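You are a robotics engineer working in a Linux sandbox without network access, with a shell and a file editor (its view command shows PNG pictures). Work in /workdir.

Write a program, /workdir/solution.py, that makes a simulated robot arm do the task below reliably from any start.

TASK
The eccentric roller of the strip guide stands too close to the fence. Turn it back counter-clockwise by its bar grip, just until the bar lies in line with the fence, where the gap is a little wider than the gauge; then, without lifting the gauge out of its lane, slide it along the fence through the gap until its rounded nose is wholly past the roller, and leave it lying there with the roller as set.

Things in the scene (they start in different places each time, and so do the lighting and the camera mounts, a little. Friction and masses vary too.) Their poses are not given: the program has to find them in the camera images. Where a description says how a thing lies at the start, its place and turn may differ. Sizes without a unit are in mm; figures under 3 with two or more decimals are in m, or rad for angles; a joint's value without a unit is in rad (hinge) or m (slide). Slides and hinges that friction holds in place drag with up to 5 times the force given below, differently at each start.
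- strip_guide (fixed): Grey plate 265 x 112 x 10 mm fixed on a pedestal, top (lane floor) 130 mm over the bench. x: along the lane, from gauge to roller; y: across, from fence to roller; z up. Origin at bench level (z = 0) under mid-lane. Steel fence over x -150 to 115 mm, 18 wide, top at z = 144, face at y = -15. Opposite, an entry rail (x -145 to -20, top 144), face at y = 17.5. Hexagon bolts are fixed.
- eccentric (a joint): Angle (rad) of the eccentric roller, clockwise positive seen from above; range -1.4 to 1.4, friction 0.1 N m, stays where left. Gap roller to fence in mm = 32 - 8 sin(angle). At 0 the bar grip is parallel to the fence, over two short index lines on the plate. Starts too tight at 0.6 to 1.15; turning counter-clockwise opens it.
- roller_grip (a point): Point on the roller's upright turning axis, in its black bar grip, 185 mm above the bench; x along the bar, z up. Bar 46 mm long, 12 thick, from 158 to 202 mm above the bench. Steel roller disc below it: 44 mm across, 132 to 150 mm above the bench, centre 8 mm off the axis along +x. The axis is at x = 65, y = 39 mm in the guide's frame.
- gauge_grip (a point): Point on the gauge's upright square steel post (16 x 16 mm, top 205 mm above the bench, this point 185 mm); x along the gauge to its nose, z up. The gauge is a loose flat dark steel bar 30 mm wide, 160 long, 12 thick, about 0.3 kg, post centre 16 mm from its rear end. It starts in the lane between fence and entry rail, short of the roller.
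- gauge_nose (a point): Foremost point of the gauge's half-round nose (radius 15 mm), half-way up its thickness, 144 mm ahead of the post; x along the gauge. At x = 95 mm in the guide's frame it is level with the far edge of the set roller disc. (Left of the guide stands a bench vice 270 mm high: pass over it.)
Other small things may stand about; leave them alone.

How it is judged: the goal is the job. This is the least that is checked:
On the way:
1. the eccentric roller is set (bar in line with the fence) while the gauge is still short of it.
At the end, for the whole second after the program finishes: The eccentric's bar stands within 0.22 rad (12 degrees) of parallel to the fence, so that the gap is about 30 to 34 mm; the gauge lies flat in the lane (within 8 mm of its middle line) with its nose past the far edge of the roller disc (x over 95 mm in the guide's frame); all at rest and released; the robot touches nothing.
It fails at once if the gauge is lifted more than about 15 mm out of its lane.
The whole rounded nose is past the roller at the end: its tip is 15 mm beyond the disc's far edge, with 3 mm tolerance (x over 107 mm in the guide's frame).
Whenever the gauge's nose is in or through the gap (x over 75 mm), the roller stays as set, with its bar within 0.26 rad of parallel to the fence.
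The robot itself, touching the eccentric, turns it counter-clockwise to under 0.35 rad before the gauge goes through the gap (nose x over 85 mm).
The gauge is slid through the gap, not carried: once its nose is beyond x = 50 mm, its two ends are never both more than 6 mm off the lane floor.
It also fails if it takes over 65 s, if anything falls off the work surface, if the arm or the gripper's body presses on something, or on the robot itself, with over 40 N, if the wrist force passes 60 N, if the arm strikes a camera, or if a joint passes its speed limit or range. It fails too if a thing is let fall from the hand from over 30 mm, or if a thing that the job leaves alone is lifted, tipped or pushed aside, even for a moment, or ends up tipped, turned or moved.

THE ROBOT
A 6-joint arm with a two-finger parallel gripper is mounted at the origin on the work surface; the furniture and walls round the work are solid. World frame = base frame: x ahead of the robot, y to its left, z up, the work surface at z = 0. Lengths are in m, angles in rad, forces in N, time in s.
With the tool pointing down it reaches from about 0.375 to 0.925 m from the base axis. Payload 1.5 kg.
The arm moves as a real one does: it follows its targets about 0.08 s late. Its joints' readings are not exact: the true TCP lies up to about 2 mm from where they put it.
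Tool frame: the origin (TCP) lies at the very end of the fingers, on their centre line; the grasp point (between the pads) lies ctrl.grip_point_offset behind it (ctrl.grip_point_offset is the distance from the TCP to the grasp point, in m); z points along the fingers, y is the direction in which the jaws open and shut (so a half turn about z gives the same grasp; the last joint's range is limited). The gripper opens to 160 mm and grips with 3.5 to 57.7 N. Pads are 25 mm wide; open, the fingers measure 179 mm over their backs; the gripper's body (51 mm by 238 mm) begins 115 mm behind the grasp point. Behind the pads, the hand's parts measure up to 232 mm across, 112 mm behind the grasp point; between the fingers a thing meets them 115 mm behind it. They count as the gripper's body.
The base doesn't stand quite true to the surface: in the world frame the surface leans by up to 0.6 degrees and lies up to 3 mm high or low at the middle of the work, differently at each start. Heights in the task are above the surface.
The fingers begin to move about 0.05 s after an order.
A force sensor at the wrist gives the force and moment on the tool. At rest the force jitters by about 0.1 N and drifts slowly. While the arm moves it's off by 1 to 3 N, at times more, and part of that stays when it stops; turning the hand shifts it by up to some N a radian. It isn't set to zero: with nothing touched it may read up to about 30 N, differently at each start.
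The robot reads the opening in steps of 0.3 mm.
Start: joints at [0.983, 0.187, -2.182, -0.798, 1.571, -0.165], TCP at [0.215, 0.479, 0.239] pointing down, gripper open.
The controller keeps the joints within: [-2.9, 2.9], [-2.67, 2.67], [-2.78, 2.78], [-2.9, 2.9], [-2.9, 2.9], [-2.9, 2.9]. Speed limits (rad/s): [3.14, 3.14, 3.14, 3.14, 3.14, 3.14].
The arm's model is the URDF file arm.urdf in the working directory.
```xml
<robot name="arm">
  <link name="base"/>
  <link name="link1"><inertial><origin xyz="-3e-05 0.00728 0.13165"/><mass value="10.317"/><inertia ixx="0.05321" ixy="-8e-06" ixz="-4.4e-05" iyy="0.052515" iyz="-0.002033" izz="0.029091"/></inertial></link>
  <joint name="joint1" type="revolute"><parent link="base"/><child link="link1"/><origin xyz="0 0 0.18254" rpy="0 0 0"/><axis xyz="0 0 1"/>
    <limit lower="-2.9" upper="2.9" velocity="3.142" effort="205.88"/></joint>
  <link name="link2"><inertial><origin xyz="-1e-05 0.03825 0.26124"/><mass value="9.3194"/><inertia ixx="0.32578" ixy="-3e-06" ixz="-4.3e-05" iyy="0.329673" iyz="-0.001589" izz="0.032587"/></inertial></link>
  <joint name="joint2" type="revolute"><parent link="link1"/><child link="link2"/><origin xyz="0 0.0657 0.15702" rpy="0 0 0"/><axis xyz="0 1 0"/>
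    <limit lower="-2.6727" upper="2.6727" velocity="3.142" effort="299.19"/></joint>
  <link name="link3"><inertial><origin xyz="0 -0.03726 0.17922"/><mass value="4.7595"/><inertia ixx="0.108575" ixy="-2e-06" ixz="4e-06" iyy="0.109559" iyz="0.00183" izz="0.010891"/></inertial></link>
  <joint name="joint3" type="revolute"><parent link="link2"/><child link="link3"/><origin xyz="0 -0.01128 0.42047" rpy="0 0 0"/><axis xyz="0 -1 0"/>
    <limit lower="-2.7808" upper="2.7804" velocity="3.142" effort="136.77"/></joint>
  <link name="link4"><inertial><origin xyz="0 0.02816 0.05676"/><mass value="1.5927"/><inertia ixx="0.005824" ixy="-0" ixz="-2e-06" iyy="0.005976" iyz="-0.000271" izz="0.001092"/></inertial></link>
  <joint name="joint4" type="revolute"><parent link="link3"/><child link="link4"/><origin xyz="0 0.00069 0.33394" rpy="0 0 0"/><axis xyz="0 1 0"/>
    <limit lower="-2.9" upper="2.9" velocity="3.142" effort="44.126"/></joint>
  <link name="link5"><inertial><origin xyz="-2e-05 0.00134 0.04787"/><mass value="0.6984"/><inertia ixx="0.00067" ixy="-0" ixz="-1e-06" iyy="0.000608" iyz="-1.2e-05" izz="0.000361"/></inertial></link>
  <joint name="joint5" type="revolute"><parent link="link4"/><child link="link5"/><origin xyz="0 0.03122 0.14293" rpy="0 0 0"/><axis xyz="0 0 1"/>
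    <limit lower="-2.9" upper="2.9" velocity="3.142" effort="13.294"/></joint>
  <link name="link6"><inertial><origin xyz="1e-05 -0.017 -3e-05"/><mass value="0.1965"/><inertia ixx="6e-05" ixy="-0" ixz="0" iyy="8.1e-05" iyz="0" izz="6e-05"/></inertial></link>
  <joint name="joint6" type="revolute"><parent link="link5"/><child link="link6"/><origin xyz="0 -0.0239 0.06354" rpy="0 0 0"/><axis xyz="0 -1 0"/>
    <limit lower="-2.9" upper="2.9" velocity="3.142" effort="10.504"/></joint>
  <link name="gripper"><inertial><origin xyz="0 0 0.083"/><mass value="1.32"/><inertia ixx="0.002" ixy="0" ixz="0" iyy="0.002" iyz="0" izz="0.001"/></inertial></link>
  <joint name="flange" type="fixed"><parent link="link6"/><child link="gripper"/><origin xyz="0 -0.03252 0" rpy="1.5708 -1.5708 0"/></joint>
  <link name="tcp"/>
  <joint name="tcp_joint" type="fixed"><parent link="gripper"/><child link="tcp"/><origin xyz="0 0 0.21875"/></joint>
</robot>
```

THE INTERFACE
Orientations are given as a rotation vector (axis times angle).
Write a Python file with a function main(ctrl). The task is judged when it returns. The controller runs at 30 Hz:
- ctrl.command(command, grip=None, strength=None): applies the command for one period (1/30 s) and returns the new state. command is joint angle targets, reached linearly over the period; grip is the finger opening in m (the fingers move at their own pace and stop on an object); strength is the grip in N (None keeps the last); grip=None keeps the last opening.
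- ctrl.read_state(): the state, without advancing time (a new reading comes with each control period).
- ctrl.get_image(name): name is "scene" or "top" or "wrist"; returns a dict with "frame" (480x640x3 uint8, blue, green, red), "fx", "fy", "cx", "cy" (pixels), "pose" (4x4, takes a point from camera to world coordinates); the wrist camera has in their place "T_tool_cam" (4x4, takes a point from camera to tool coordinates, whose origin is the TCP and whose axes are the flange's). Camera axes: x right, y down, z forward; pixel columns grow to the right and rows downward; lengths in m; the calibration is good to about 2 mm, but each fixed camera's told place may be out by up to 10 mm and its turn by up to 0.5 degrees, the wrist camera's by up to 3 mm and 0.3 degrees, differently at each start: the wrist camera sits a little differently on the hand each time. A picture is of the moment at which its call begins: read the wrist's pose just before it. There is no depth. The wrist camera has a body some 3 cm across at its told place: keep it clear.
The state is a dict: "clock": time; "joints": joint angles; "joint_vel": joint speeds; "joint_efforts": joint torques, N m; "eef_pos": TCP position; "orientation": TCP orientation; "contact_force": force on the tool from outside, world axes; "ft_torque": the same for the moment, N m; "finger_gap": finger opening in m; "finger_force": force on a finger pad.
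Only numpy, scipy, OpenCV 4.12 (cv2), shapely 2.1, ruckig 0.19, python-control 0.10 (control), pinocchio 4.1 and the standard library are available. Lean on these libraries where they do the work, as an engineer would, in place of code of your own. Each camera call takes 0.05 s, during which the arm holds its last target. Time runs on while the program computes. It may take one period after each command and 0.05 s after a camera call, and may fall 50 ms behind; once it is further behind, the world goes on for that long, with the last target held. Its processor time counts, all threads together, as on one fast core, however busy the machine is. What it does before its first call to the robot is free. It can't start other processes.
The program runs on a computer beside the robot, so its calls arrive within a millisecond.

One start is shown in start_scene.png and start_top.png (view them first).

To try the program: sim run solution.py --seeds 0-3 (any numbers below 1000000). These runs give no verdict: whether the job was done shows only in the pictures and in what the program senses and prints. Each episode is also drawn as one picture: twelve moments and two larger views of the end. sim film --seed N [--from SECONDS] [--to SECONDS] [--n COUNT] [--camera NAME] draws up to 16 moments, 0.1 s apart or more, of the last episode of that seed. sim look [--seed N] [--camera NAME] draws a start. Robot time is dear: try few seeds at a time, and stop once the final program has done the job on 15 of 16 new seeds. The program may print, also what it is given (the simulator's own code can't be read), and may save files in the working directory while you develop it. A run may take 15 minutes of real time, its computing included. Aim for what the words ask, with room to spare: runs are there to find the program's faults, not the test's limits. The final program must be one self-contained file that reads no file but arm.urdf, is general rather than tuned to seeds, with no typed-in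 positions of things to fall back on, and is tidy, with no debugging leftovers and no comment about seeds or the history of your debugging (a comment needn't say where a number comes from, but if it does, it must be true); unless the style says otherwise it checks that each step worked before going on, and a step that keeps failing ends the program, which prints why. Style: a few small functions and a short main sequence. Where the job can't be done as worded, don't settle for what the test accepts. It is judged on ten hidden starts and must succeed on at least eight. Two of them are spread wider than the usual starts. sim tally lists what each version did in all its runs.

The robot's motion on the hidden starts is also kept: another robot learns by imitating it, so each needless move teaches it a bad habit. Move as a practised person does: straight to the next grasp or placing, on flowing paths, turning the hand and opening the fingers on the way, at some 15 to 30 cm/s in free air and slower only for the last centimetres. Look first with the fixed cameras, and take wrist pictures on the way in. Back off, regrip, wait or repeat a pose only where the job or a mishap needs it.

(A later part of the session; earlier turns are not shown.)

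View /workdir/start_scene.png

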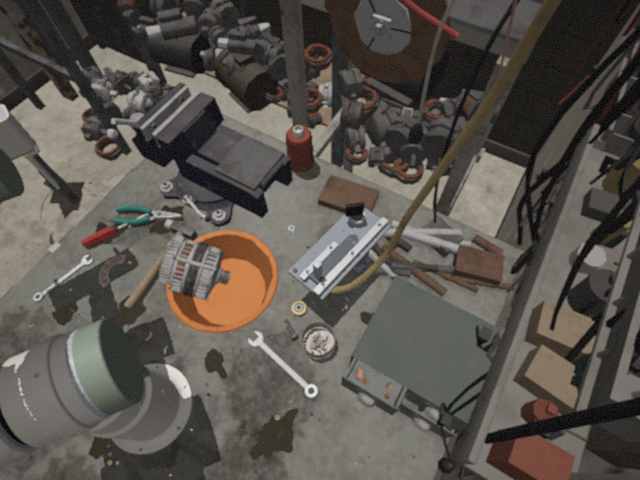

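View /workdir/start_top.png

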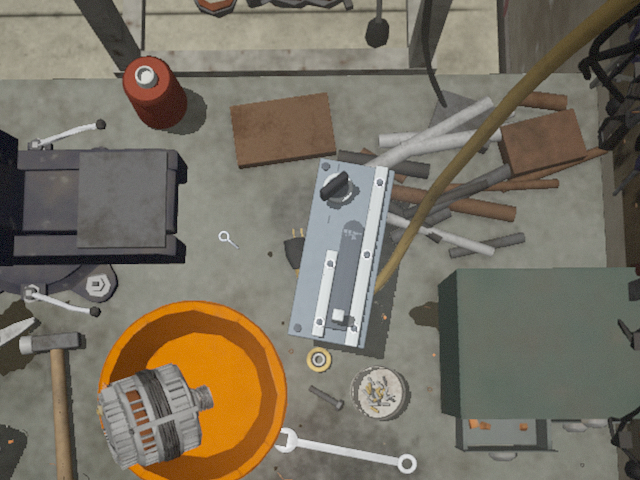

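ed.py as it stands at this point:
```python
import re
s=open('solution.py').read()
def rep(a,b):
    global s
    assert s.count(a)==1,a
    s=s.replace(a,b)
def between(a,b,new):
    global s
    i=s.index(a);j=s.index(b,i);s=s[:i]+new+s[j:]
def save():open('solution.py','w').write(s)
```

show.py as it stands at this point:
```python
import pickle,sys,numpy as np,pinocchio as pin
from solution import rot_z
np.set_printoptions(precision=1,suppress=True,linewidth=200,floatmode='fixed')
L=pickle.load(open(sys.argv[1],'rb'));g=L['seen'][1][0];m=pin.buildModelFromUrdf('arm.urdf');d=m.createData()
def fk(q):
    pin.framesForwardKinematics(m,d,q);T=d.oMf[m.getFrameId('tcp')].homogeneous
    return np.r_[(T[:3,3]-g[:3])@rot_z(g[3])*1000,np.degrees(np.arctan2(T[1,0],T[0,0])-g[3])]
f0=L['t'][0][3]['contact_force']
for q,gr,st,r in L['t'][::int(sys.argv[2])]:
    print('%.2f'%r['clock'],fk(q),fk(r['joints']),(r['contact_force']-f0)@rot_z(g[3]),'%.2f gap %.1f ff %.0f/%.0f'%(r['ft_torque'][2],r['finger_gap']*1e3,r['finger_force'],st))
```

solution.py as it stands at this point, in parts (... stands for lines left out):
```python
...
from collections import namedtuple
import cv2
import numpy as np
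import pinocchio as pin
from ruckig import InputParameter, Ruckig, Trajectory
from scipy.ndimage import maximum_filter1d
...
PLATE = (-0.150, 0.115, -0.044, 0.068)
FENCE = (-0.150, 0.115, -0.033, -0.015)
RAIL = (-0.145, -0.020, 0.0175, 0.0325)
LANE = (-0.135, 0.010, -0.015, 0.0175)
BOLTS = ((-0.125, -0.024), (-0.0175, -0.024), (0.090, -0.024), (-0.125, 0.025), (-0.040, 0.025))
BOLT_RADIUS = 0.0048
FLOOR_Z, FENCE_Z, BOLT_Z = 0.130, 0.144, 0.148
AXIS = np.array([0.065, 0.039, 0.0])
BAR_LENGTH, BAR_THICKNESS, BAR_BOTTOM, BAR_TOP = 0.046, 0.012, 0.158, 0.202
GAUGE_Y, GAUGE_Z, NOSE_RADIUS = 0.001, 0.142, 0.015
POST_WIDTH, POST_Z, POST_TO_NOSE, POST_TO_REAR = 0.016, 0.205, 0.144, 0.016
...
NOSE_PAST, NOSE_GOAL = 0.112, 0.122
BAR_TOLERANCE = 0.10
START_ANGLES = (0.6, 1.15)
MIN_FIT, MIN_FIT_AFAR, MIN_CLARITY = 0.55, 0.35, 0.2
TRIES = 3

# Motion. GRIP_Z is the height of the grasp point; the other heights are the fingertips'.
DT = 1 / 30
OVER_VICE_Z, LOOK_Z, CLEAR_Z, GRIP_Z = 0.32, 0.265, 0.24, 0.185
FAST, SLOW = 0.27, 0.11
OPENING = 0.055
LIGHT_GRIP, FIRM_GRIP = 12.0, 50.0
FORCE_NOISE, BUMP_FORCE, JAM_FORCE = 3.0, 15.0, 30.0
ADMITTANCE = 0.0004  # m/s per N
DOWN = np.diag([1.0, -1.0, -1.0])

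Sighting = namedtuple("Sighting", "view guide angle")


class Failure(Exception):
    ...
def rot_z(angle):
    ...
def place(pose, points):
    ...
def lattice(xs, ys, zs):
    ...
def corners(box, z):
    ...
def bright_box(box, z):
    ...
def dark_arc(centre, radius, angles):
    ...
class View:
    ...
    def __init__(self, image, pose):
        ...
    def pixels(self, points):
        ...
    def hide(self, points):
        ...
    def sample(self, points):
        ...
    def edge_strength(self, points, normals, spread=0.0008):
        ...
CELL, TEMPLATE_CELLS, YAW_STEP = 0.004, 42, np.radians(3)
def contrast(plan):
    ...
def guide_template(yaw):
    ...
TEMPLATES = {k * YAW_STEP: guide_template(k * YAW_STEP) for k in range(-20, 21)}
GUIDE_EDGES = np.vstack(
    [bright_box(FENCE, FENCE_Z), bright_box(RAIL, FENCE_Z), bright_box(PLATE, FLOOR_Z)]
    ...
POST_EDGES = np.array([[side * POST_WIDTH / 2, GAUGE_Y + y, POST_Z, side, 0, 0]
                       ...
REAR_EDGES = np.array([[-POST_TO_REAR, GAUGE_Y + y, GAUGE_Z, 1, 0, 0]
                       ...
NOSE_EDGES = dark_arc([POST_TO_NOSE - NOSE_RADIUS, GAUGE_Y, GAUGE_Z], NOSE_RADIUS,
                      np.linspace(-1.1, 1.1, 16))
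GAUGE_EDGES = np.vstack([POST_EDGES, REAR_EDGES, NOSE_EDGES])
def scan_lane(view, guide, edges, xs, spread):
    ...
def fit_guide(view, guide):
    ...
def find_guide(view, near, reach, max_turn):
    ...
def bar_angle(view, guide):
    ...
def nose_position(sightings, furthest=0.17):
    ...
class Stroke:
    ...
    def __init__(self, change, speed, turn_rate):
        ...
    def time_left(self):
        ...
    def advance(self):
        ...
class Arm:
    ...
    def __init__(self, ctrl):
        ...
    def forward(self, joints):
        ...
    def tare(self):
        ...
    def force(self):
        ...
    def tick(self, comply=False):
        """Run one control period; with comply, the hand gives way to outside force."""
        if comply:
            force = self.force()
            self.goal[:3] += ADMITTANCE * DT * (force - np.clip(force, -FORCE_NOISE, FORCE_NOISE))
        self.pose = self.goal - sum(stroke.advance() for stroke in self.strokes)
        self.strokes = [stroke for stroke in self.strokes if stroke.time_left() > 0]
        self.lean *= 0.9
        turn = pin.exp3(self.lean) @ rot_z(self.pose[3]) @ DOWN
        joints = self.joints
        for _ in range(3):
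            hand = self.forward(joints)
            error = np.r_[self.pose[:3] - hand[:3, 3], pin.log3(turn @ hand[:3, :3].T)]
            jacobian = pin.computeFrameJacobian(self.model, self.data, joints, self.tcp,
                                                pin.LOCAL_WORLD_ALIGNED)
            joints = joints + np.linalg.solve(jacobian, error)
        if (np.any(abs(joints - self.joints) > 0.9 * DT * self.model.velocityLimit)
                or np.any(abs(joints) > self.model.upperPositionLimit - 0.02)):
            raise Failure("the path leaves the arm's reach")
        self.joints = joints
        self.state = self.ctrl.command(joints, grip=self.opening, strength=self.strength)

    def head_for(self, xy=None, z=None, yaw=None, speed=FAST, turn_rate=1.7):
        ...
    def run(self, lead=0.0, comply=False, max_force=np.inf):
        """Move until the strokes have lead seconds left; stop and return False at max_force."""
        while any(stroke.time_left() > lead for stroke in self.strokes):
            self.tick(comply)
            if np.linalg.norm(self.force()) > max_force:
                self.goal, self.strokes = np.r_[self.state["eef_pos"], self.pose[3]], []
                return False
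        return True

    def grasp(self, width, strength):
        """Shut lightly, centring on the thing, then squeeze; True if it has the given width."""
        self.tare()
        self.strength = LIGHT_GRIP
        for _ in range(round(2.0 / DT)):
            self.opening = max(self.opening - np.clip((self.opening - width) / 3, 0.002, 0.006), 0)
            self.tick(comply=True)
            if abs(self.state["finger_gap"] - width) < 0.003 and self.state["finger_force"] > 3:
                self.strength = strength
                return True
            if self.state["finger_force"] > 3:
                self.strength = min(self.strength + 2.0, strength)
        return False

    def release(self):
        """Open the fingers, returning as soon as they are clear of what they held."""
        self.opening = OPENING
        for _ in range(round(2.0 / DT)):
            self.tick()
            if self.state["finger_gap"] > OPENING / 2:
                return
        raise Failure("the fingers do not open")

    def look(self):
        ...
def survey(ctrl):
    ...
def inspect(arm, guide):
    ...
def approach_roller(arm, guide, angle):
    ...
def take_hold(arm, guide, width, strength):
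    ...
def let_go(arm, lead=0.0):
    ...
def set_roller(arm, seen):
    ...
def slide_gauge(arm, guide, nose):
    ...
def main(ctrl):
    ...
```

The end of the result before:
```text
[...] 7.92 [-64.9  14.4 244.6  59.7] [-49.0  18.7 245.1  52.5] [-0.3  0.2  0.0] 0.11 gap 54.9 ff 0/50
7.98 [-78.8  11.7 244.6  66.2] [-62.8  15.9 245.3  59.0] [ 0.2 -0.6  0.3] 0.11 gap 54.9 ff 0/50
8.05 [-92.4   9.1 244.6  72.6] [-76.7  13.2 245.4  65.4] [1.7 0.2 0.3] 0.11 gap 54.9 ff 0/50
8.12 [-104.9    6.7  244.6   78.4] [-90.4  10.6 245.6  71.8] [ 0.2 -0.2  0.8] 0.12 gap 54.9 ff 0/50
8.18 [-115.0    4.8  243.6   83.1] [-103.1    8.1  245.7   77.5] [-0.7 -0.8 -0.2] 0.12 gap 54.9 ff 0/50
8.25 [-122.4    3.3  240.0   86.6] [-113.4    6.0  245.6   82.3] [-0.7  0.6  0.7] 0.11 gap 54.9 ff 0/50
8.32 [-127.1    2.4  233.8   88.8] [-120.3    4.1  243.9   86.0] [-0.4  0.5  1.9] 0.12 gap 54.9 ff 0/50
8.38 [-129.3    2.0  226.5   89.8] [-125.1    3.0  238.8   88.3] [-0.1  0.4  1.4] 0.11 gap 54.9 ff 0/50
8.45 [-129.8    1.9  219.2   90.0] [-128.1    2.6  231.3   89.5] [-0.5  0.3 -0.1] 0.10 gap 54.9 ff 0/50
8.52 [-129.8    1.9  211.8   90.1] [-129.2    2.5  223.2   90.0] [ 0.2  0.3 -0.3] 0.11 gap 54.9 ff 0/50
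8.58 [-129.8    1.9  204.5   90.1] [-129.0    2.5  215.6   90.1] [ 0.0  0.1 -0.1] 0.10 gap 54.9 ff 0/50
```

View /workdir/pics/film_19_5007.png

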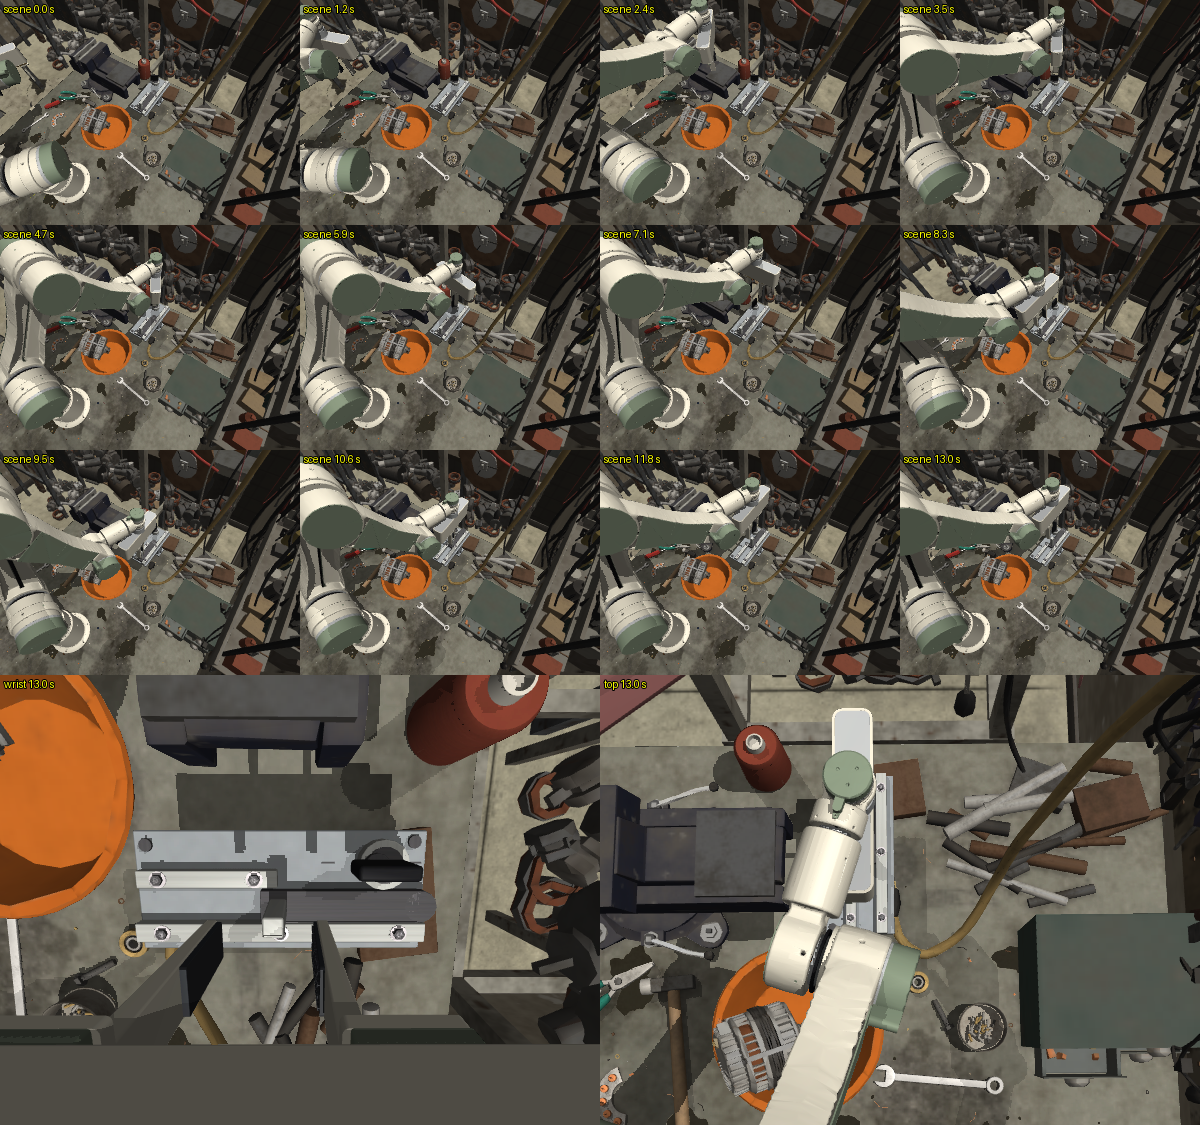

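```bash
cd /workdir; python3 - <<'E'
from ed import *
between('    def tick(','        self.pose = self.goal -','''    def give_way(self, directions, admittance):
        """Shift the goal with the outside force along each of the directions."""
        force = directions @ self.force()
        excess = force - np.clip(force, -FORCE_NOISE, FORCE_NOISE)
        self.goal[:3] += admittance * DT * excess @ directions

    def tick(self):
        """Run one control period."""
''')
rep('''            self.tick(comply)
''','''            if comply:
                self.give_way(np.eye(3), HOLD_ADMITTANCE)
            self.tick()
''')
between('    def grasp(','    def release(','''    def grasp(self, width, strength):
        """Shut lightly, centring on the thing, then squeeze; True if it has the given width."""
        self.tare()
        self.strength = TOUCH_GRIP
        jaw_axis = rot_z(self.pose[3]).T[1:2]
        for _ in range(round(2.0 / DT)):
            self.opening = max(self.opening - np.clip((self.opening - width) / 3, 0.002, 0.006), 0)
            self.give_way(jaw_axis, CENTRING_ADMITTANCE)
            self.tick()
            if self.state["finger_gap"] < width / 2:
                break
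            if self.state["finger_force"] > TOUCH_GRIP / 2:
                if abs(self.state["finger_gap"] - width) < 0.0015:
                    self.strength = strength
                    return True
                self.strength = min(self.strength + 0.3, strength)
        return False

''')
rep('LIGHT_GRIP, FIRM_GRIP = 12.0, 50.0','TOUCH_GRIP, LIGHT_GRIP, FIRM_GRIP = 5.0, 12.0, 50.0')
rep('ADMITTANCE = 0.0004  #','HOLD_ADMITTANCE, CENTRING_ADMITTANCE = 0.0004, 0.0013  #')
save()
E
cat solution.py wrap.py > dev.py; sim run dev.py --seeds 5007 | tee o.txt; f=$(grep -o 'd/r.*pkl' o.txt); python3 show.py $f 2 | awk '($1>4.5&&$1<5.8)||($1>9.1&&$1<10.2)'
```

```text
seed 5007: ran (13.11 s, 0.12 s of it while the program computed)
  peaks (forces smoothed over 0.04 s; joint_speed as a share of its limit): {'wrist_N': 19.17, 'joint_speed': 0.6}
  printed:
    done: bar at 0.00 rad, nose at x = 125 mm
    [0.6308, -0.1059, -0.001, -0.0022] fit 0.93 bar [1.   0.82] nose 0.0155
    [0.6363, -0.1, -0.0046, -0.0071] fit 0.93 bar [0.98 0.58] nose 0.0175
    [0.6328, -0.0978, -0.0044, -0.0059] fit 0.84 bar [0.   0.67] nose None
    [0.6285, -0.1016, -0.0041, -0.0075] fit 0.86 bar [0.  0.6] nose 0.1245
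    d/r630_105.pkl
seed 5007 drawn, picture: /workdir/pics/film_21_5007.png
1 run
4.51 [ 65.0  39.0 173.5 -56.1] [ 63.6  39.6 171.2 -56.1] [-1.9 -0.2 -1.6] -0.03 gap 54.9 ff 0/12
4.58 [ 65.0  39.0 173.5 -56.1] [ 64.8  39.4 172.6 -56.1] [-1.6 -0.5  0.4] -0.03 gap 54.2 ff 0/5
4.64 [ 65.0  39.0 173.5 -56.1] [ 65.2  39.3 173.4 -56.1] [-1.7 -0.2  0.5] -0.03 gap 46.4 ff 0/5
4.71 [ 65.0  39.0 173.5 -56.1] [ 65.0  39.3 173.3 -56.1] [-2.0 -0.3 -0.4] -0.03 gap 35.1 ff 0/5
4.78 [ 65.0  39.0 173.5 -56.1] [ 65.2  39.3 173.6 -56.1] [-1.7 -0.3  0.2] -0.03 gap 24.2 ff 0/5
4.84 [ 65.0  39.0 173.5 -56.1] [ 63.9  37.8 173.3 -56.2] [-13.1  -1.8   6.8] -0.14 gap 17.7 ff 5/5
4.91 [ 64.4  38.6 173.5 -56.1] [ 63.4  37.4 173.2 -56.2] [-14.4  -0.3   7.4] -0.15 gap 16.4 ff 5/6
4.97 [ 63.8  38.2 173.5 -56.1] [ 62.7  36.9 173.2 -56.2] [-15.7  -1.0   8.1] -0.16 gap 14.7 ff 6/6
5.04 [ 63.2  37.8 173.5 -56.1] [ 61.8  36.3 173.2 -56.2] [-17.5  -1.0   9.8] -0.16 gap 12.6 ff 7/7
5.11 [ 62.9  37.8 173.7 -56.1] [ 61.5  36.1 173.2 -56.3] [-9.7 -1.2  1.5] -0.20 gap 11.9 ff 50/50
5.17 [ 62.8  37.8 173.7 -55.5] [ 61.5  36.1 173.2 -56.2] [-7.7 -1.4  2.1] -0.33 gap 11.9 ff 50/50
5.24 [ 62.7  37.8 173.7 -53.9] [ 61.5  36.1 173.2 -55.7] [-6.8 -1.4  0.9] -0.52 gap 11.9 ff 50/50
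5.31 [ 62.6  37.8 173.7 -51.1] [ 61.6  36.2 173.2 -54.2] [-6.8 -1.6  1.2] -0.52 gap 11.9 ff 50/50
5.38 [ 62.6  37.8 173.7 -47.5] [ 61.6  36.2 173.2 -51.6] [-5.6 -0.8  1.0] -0.53 gap 11.9 ff 50/50
5.44 [ 62.6  37.8 173.7 -43.7] [ 61.7  36.3 173.2 -48.2] [-4.9 -1.1  0.1] -0.51 gap 11.9 ff 50/50
5.51 [ 62.6  37.8 173.7 -39.9] [ 61.7  36.3 173.2 -44.5] [-4.5 -1.3 -0.8] -0.51 gap 11.9 ff 50/50
5.58 [ 62.6  37.8 173.7 -36.1] [ 61.8  36.4 173.3 -40.7] [-3.9 -1.5 -1.5] -0.49 gap 11.9 ff 50/50
5.64 [ 62.6  37.8 173.7 -32.3] [ 61.8  36.5 173.2 -36.9] [-3.5 -1.3 -2.1] -0.50 gap 11.9 ff 50/50
5.71 [ 62.6  37.8 173.7 -28.5] [ 61.9  36.5 173.3 -33.1] [-2.8 -1.7 -2.2] -0.49 gap 11.9 ff 50/50
5.78 [ 62.6  37.8 173.7 -24.6] [ 61.9  36.6 173.3 -29.3] [-1.6 -1.4 -3.2] -0.48 gap 11.9 ff 50/50
9.16 [-129.7    2.0  173.6   90.0] [-129.9    2.5  173.9   90.1] [ 0.1  0.4 -1.2] 0.10 gap 54.9 ff 0/50
9.22 [-129.7    2.0  173.6   90.0] [-129.2    2.3  174.2   90.1] [ 0.1  0.2 -0.2] 0.10 gap 54.2 ff 0/5
9.29 [-129.7    2.0  173.6   90.0] [-128.6    2.1  174.8   90.1] [0.4 0.4 0.6] 0.11 gap 46.4 ff 0/5
9.36 [-129.7    2.0  173.6   90.0] [-129.0    2.0  174.5   90.1] [-0.2  0.5 -0.3] 0.10 gap 35.1 ff 0/5
9.43 [-129.7    2.0  173.6   90.0] [-128.9    1.9  174.7   90.1] [0.1 0.3 0.3] 0.10 gap 25.6 ff 0/5
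9.49 [-129.7    2.0  173.6   90.0] [-129.3    1.7  174.4   90.0] [-2.0  0.4  2.6] 0.10 gap 19.8 ff 1/5
9.56 [-129.7    2.0  173.6   90.0] [-129.4    1.8  174.3   90.0] [ 1.2 -0.3 -1.2] 0.10 gap 16.0 ff 5/5
9.62 [-129.4    2.0  173.6   90.0] [-129.4    1.9  174.3   90.0] [ 0.5  0.3 -0.2] 0.09 gap 16.0 ff 12/12
9.69 [-127.4    2.0  173.6   90.0] [-129.4    1.8  174.3   90.0] [-1.9  0.9  3.5] 0.09 gap 16.0 ff 12/12
9.76 [-122.3    2.0  173.6   90.0] [-128.1    1.5  174.3   90.0] [-2.9  0.5  5.2] 0.12 gap 16.0 ff 12/12
9.82 [-115.3    2.0  173.7   90.0] [-123.7    0.9  174.3   89.9] [-3.3  0.1  4.7] 0.08 gap 16.0 ff 12/12
9.89 [-108.0    2.0  173.8   90.0] [-116.8    0.9  174.2   89.9] [-2.0  0.4  4.1] 0.12 gap 16.0 ff 12/12
9.96 [-100.6    2.0  173.9   90.0] [-108.9    0.9  174.2   90.0] [-1.8  0.2  4.1] 0.13 gap 16.0 ff 12/12
10.03 [-93.3   2.0 173.9  90.0] [-101.4    0.9  174.2   90.0] [-2.2  0.9  4.6] 0.12 gap 16.0 ff 12/12
10.09 [-86.0   2.0 174.0  90.0] [-94.0   1.0 174.1  90.0] [-2.0  1.0  4.9] 0.12 gap 16.0 ff 12/12
10.16 [-78.6   2.0 174.1  90.0] [-86.7   1.1 174.1  90.0] [-2.0  1.0  4.9] 0.12 gap 16.0 ff 12/12
```

```bash
cd /workdir; (sim run solution.py --seeds 7100-7107; sim run solution.py --seeds 7108-7115) > o.txt; grep -v -e printed -e drawn o.txt | sed 's/peaks (.*): //' ; python3 -c "
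import cv2,numpy as np,re
F=re.findall(r'/workdir/pics/\S+png',open('o.txt').read())
I=[cv2.putText(cv2.imread(f)[740:1020,60:540].copy(),f[-8:-4],(5,20),0,.7,(0,255,255),2) for f in F]
cv2.imwrite('m.png',np.vstack([np.hstack(I[k:k+4]) for k in range(0,16,4)]))"
```

View /workdir/m.png

```text
seed 7100: ran (12.78 s, 0.1 s of it while the program computed)
  {'wrist_N': 5.31, 'joint_speed': 0.63}
    done: bar at 0.00 rad, nose at x = 122 mm
seed 7101: ran (12.54 s, 0.06 s of it while the program computed)
  {'wrist_N': 11.96, 'joint_speed': 0.6}
    done: bar at 0.00 rad, nose at x = 124 mm
seed 7102: ran (12.46 s, 0.11 s of it while the program computed)
  {'wrist_N': 6.71, 'joint_speed': 0.64}
    done: bar at 0.00 rad, nose at x = 121 mm
seed 7103: ran (12.47 s, 0.08 s of it while the program computed)
  {'wrist_N': 9.53, 'joint_speed': 0.63}
    done: bar at 0.00 rad, nose at x = 122 mm
seed 7104: ran (12.91 s, 0.09 s of it while the program computed)
  {'wrist_N': 8.54, 'joint_speed': 0.6}
    done: bar at 0.00 rad, nose at x = 121 mm
seed 7105: ran (12.85 s, 0.1 s of it while the program computed)
  {'wrist_N': 6.14, 'joint_speed': 0.6}
    stopped: the gauge is not to be seen in its lane
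seed 7106: ran (13.02 s, 0.07 s of it while the program computed)
  {'wrist_N': 16.4, 'joint_speed': 0.61}
    done: bar at -0.02 rad, nose at x = 125 mm
seed 7107: ran (12.77 s, 0.12 s of it while the program computed)
  {'wrist_N': 6.13, 'joint_speed': 0.63}
    done: bar at 0.02 rad, nose at x = 125 mm
8 run
seed 7108: ran (13.02 s, 0.17 s of it while the program computed)
  {'wrist_N': 10.11, 'joint_speed': 0.61}
    done: bar at 0.00 rad, nose at x = 124 mm
seed 7109: ran (13.19 s, 0.14 s of it while the program computed)
  {'wrist_N': 21.54, 'joint_speed': 0.59}
    done: bar at 0.00 rad, nose at x = 124 mm
seed 7110: ran (13.27 s, 0.12 s of it while the program computed)
  {'wrist_N': 10.36, 'joint_speed': 0.61}
    done: bar at 0.00 rad, nose at x = 124 mm
seed 7111: ran (12.52 s, 0.07 s of it while the program computed)
  {'wrist_N': 5.93, 'joint_speed': 0.59}
    done: bar at 0.00 rad, nose at x = 122 mm
seed 7112: ran (12.37 s, 0.12 s of it while the program computed)
  {'wrist_N': 6.78, 'joint_speed': 0.6}
    done: bar at 0.00 rad, nose at x = 125 mm
seed 7113: ran (13.24 s, 0.12 s of it while the program computed)
  {'wrist_N': 6.44, 'joint_speed': 0.59}
    done: bar at 0.00 rad, nose at x = 122 mm
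seed 7114: ran (12.39 s, 0.07 s of it while the program computed)
  {'wrist_N': 9.33, 'joint_speed': 0.62}
    done: bar at 0.00 rad, nose at x = 125 mm
seed 7115: ran (13.04 s, 0.06 s of it while the program computed)
  {'wrist_N': 6.37, 'joint_speed': 0.6}
    done: bar at 0.02 rad, nose at x = 120 mm
8 run
```

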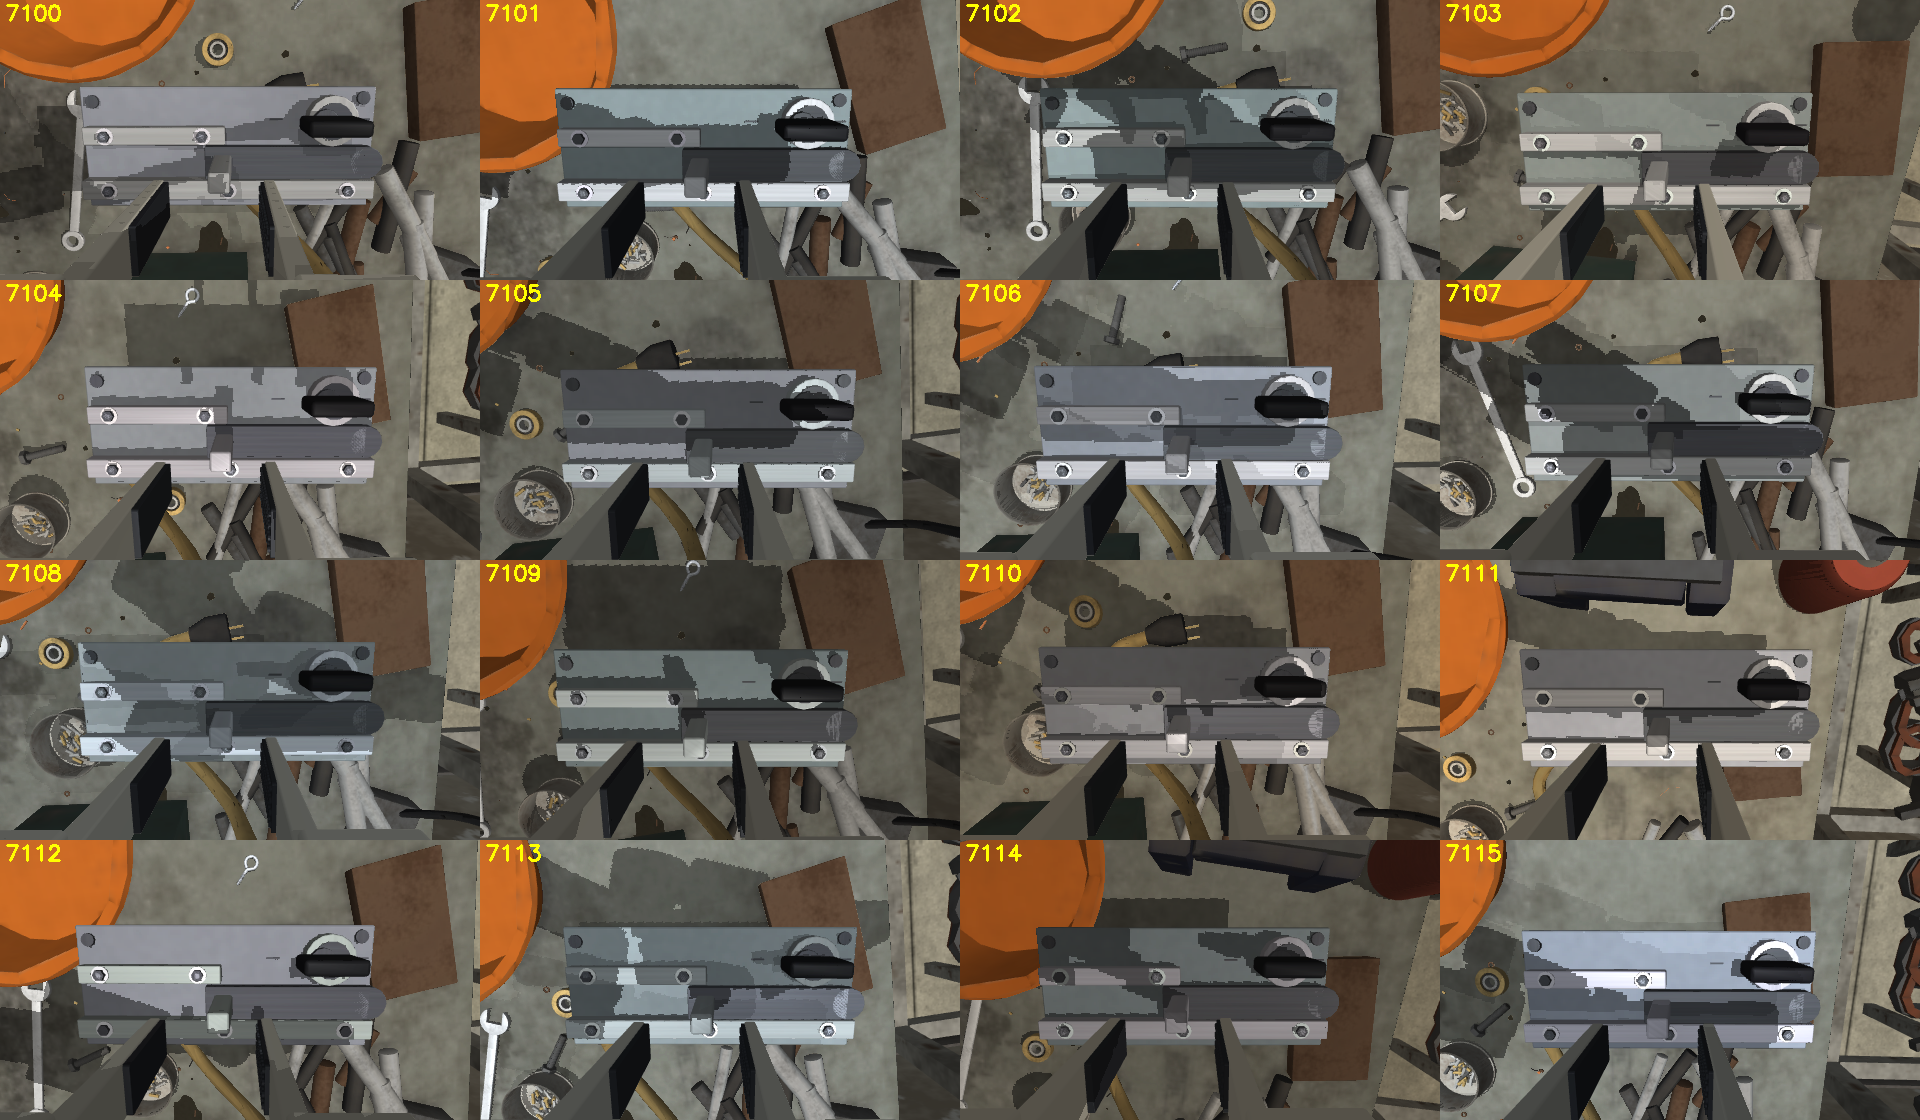

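```bash
cd /workdir; rm -rf d __pycache__ arm.py vis.py v.py t[1-7].py probe.py dev.py fault.py wrap.py show.py ims.py ed.py m.png m2.png o.txt; sim tally | tail -30; ls; sed -n '238,$p' solution.py
```

```text
version 1, probe.py: 1 runs, on seeds 1; peak wrist force 0 N, highest fall 0 mm, largest shift of a thing to be left alone 0 mm
version 2, probe.py: 3 runs, on seeds 11,20,23; peak wrist force 6 N, highest fall 0 mm, largest shift of a thing to be left alone 0 mm
version 3, dev.py: 2 runs, on seeds 0,16; peak wrist force 7 N, highest fall 0 mm, largest shift of a thing to be left alone 0 mm
version 4, dev.py: 4 runs, on seeds 16,25,31,37; peak wrist force 15 N, highest fall 0 mm, largest shift of a thing to be left alone 0 mm
version 5, fault.py: 1 runs, on seeds 38; peak wrist force 7 N, highest fall 0 mm, largest shift of a thing to be left alone 0 mm
version 6, solution.py: 8 runs, on seeds 5000-5007; peak wrist force 30 N, highest fall 0 mm, largest shift of a thing to be left alone 0 mm
version 7, dev.py: 1 runs, on seeds 5007; peak wrist force 30 N, highest fall 0 mm, largest shift of a thing to be left alone 0 mm
version 8, dev.py: 1 runs, on seeds 5007; peak wrist force 19 N, highest fall 0 mm, largest shift of a thing to be left alone 0 mm
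version 9, solution.py as it stands: 16 runs, on seeds 7100-7115; peak wrist force 22 N, highest fall 0 mm, largest shift of a thing to be left alone 0 mm
arm.urdf
pics
solution.py
start_scene.png
start_top.png


# ------------------------------------------------------------------ motion

class Stroke:
    """A straight, jerk-limited change of pose from rest to rest."""

    def __init__(self, change, speed, turn_rate):
        self.change, self.time = change, 0.0
        limits = np.minimum(np.array([speed, 0.8, 6.0]) / max(np.linalg.norm(change[:3]), 1e-4),
                            np.array([turn_rate, 5.0, 30.0]) / max(abs(change[3]), 1e-4))
        request, self.profile = InputParameter(1), Trajectory(1)
        request.current_position, request.target_position = [0.0], [1.0]
        request.max_velocity, request.max_acceleration, request.max_jerk = limits[:, None].tolist()
        Ruckig(1).calculate(request, self.profile)

    def time_left(self):
        return self.profile.duration - self.time

    def advance(self):
        """Go on by one period; return the part of the change that is still to come."""
        self.time = min(self.time + DT, self.profile.duration)
        return self.change * (1 - self.profile.at_time(self.time)[0][0])


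class Arm:
    """Moves the hand by strokes, which add up to a rounded path where they overlap."""

    def __init__(self, ctrl):
        self.model = pin.buildModelFromUrdf("arm.urdf")
        self.data, self.tcp = self.model.createData(), self.model.getFrameId("tcp")
        self.ctrl, self.state = ctrl, ctrl.read_state()
        self.joints = np.array(self.state["joints"])
        hand = self.forward(self.joints)
        self.pose = np.r_[hand[:3, 3], np.arctan2(hand[1, 0], hand[0, 0])]
        self.lean = pin.log3(hand[:3, :3] @ (rot_z(self.pose[3]) @ DOWN).T)
        self.goal, self.strokes = self.pose.copy(), []
        self.opening, self.strength = OPENING, LIGHT_GRIP
        self.grip_z = GRIP_Z - ctrl.grip_point_offset
        self.tare()

    def forward(self, joints):
        pin.framesForwardKinematics(self.model, self.data, np.asarray(joints))
        return self.data.oMf[self.tcp].homogeneous

    def tare(self):
        self.force_zero = np.array(self.state["contact_force"])

    def force(self):
        return self.state["contact_force"] - self.force_zero

    def give_way(self, directions, admittance):
        """Shift the goal with the outside force along each of the directions."""
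        force = directions @ self.force()
        excess = force - np.clip(force, -FORCE_NOISE, FORCE_NOISE)
        self.goal[:3] += admittance * DT * excess @ directions

    def tick(self):
        """Run one control period."""
        self.pose = self.goal - sum(stroke.advance() for stroke in self.strokes)
        self.strokes = [stroke for stroke in self.strokes if stroke.time_left() > 0]
        self.lean *= 0.9
        turn = pin.exp3(self.lean) @ rot_z(self.pose[3]) @ DOWN
        joints = self.joints
        for _ in range(3):
            hand = self.forward(joints)
            error = np.r_[self.pose[:3] - hand[:3, 3], pin.log3(turn @ hand[:3, :3].T)]
            jacobian = pin.computeFrameJacobian(self.model, self.data, joints, self.tcp,
                                                pin.LOCAL_WORLD_ALIGNED)
            joints = joints + np.linalg.solve(jacobian, error)
        if (np.any(abs(joints - self.joints) > 0.9 * DT * self.model.velocityLimit)
                or np.any(abs(joints) > self.model.upperPositionLimit - 0.02)):
            raise Failure("the path leaves the arm's reach")
        self.joints = joints
        self.state = self.ctrl.command(joints, grip=self.opening, strength=self.strength)

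    def head_for(self, xy=None, z=None, yaw=None, speed=FAST, turn_rate=1.7):
        """Start a stroke that changes the given parts of the goal."""
        goal = self.goal.copy()
        for part, value in ((slice(2), xy), (2, z), (3, yaw)):
            if value is not None:
                goal[part] = value
        self.strokes.append(Stroke(goal - self.goal, speed, turn_rate))
        self.goal = goal

    def run(self, lead=0.0, comply=False, max_force=np.inf):
        """Move until the strokes have lead seconds left; stop and return False at max_force."""
        while any(stroke.time_left() > lead for stroke in self.strokes):
            if comply:
                self.give_way(np.eye(3), HOLD_ADMITTANCE)
            self.tick()
            if np.linalg.norm(self.force()) > max_force:
                self.goal, self.strokes = np.r_[self.state["eef_pos"], self.pose[3]], []
                return False
        return True

    def grasp(self, width, strength):
        """Shut lightly, centring on the thing, then squeeze; True if it has the given width."""
        self.tare()
        self.strength = TOUCH_GRIP
        jaw_axis = rot_z(self.pose[3]).T[1:2]
        for _ in range(round(2.0 / DT)):
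            self.opening = max(self.opening - np.clip((self.opening - width) / 3, 0.002, 0.006), 0)
            self.give_way(jaw_axis, CENTRING_ADMITTANCE)
            self.tick()
            if self.state["finger_gap"] < width / 2:
                break
            if self.state["finger_force"] > TOUCH_GRIP / 2:
                if abs(self.state["finger_gap"] - width) < 0.0015:
                    self.strength = strength
                    return True
                self.strength = min(self.strength + 0.3, strength)
        return False

    def release(self):
        """Open the fingers, returning as soon as they are clear of what they held."""
        self.opening = OPENING
        for _ in range(round(2.0 / DT)):
            self.tick()
            if self.state["finger_gap"] > OPENING / 2:
                return
        raise Failure("the fingers do not open")

    def look(self):
        """A wrist picture with the fingers and the gripper's body blanked out."""
        state = self.ctrl.read_state()
        image = self.ctrl.get_image("wrist")
        hand = self.forward(state["joints"])
        view = View(image, hand @ image["T_tool_cam"])
        pad = state["finger_gap"] / 2 - 0.003
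        finger = np.vstack([corners((-0.016, 0.016, pad, pad + 0.014), 0.002),
                            corners((-0.022, 0.022, pad, pad + 0.025), -0.125)])
        for part in (finger, finger * [1, -1, 1], corners((-0.03, 0.03, -0.12, 0.12), -0.125)):
            view.hide(part @ hand[:3, :3].T + hand[:3, 3])
        return view


# ------------------------------------------------------------------- steps

def survey(ctrl):
    """Find the guide and the bar's angle, each with the fixed camera that shows it better."""
    ahead = np.array([0.65, 0.0, 0.0, 0.0])  # middle of the arm's reach
    found = []
    for name in ("top", "scene"):
        image = ctrl.get_image(name)
        view = View(image, image["pose"])
        found.append((view, *find_guide(view, ahead, 0.36, np.pi)))
    view, guide, fit = max(found, key=lambda entry: entry[2])
    if fit < MIN_FIT_AFAR:
        raise Failure("neither fixed camera shows the strip guide")
    angle, _ = max((bar_angle(*entry[:2]) for entry in found if entry[2] >= MIN_FIT_AFAR),
                   key=lambda reading: reading[1])
    return Sighting(view, guide, np.clip(angle, *START_ANGLES))


def inspect(arm, guide):
    """Find the guide and the bar's angle with the wrist camera: on the move, or else at rest."""
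    for _ in range(TRIES):
        view = arm.look()
        found, fit = find_guide(view, guide, 0.05, 1.5 * YAW_STEP)
        angle, clarity = bar_angle(view, found)
        if fit >= MIN_FIT and clarity >= MIN_CLARITY:
            return Sighting(view, found, angle)
        arm.head_for(z=arm.goal[2] + 0.03)
        arm.run()
    raise Failure("the wrist camera does not show the strip guide and its roller")


def approach_roller(arm, guide, angle):
    """Swing over the vice and down towards the bar, turning the hand on the way."""
    arm.head_for(z=OVER_VICE_Z, speed=0.15)
    arm.head_for(yaw=guide[3] - angle, turn_rate=1.1)
    arm.head_for(xy=place(guide, AXIS)[:2])
    arm.run(lead=0.65)
    arm.head_for(z=LOOK_Z, speed=SLOW)
    arm.run(lead=0.25)


def take_hold(arm, guide, width, strength):
    """Come down round the grip that the hand is arriving over, and grasp it."""
    arm.tare()
    arm.head_for(z=guide[2] + arm.grip_z, speed=SLOW)
    return arm.run(max_force=BUMP_FORCE) and arm.grasp(width, strength)


def let_go(arm, lead=0.0):
    """Release and rise clear of the bar and the post."""
    arm.release()
    arm.head_for(z=CLEAR_Z)
    arm.run(lead)


def set_roller(arm, seen):
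    """Turn the bar into line with the fence; return the sighting that confirms it."""
    for _ in range(TRIES):
        guide = seen.guide
        arm.head_for(xy=place(guide, AXIS)[:2], yaw=guide[3] - seen.angle)
        arm.run(lead=0.5)
        if take_hold(arm, guide, BAR_THICKNESS, FIRM_GRIP):
            arm.head_for(yaw=guide[3], turn_rate=1.0)
            if not arm.run(comply=True, max_force=JAM_FORCE):
                print("the roller jammed")
        else:
            print("missed the bar")
        let_go(arm, lead=0.2)
        seen = inspect(arm, guide)
        if abs(seen.angle) < BAR_TOLERANCE:
            return seen
    raise Failure(f"the bar is still {seen.angle:.2f} rad out of line with the fence")


def slide_gauge(arm, guide, nose):
    """Slide the gauge's nose past the roller; return the nose's x and the bar's angle as seen.

    The jaws shut along the lane, so that a pad pushes the post and the wide body of the
    gripper stays over the guide.
    """
    for _ in range(TRIES):
        arm.head_for(xy=place(guide, [nose - POST_TO_NOSE, GAUGE_Y, 0])[:2],
                     yaw=guide[3] + np.pi / 2)
        arm.run(lead=0.4)
        if take_hold(arm, guide, POST_WIDTH, LIGHT_GRIP):
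            arm.head_for(xy=place(guide, [NOSE_GOAL - POST_TO_NOSE, GAUGE_Y, 0])[:2], speed=SLOW)
            if not arm.run(comply=True, max_force=JAM_FORCE):
                print("the gauge jammed")
        else:
            print("missed the post")
        let_go(arm)
        seen = inspect(arm, guide)
        guide, angle, nose = seen.guide, seen.angle, nose_position([seen])
        if abs(angle) > 2 * BAR_TOLERANCE:
            raise Failure(f"the roller has shifted to {angle:.2f} rad")
        if nose > NOSE_PAST:
            return nose, angle
    raise Failure(f"the gauge's nose gets no further than x = {1000 * nose:.0f} mm")


def main(ctrl):
    arm = Arm(ctrl)
    try:
        from_afar = survey(ctrl)
        approach_roller(arm, from_afar.guide, from_afar.angle)
        close_up = inspect(arm, from_afar.guide)
        nose = nose_position([from_afar, close_up], furthest=AXIS[0])
        as_set = set_roller(arm, close_up)
        nose, angle = slide_gauge(arm, (close_up.guide + as_set.guide) / 2, nose)
        print(f"done: bar at {angle:.2f} rad, nose at x = {1000 * nose:.0f} mm")
    except Failure as failure:
        print(f"stopped: {failure}")
```

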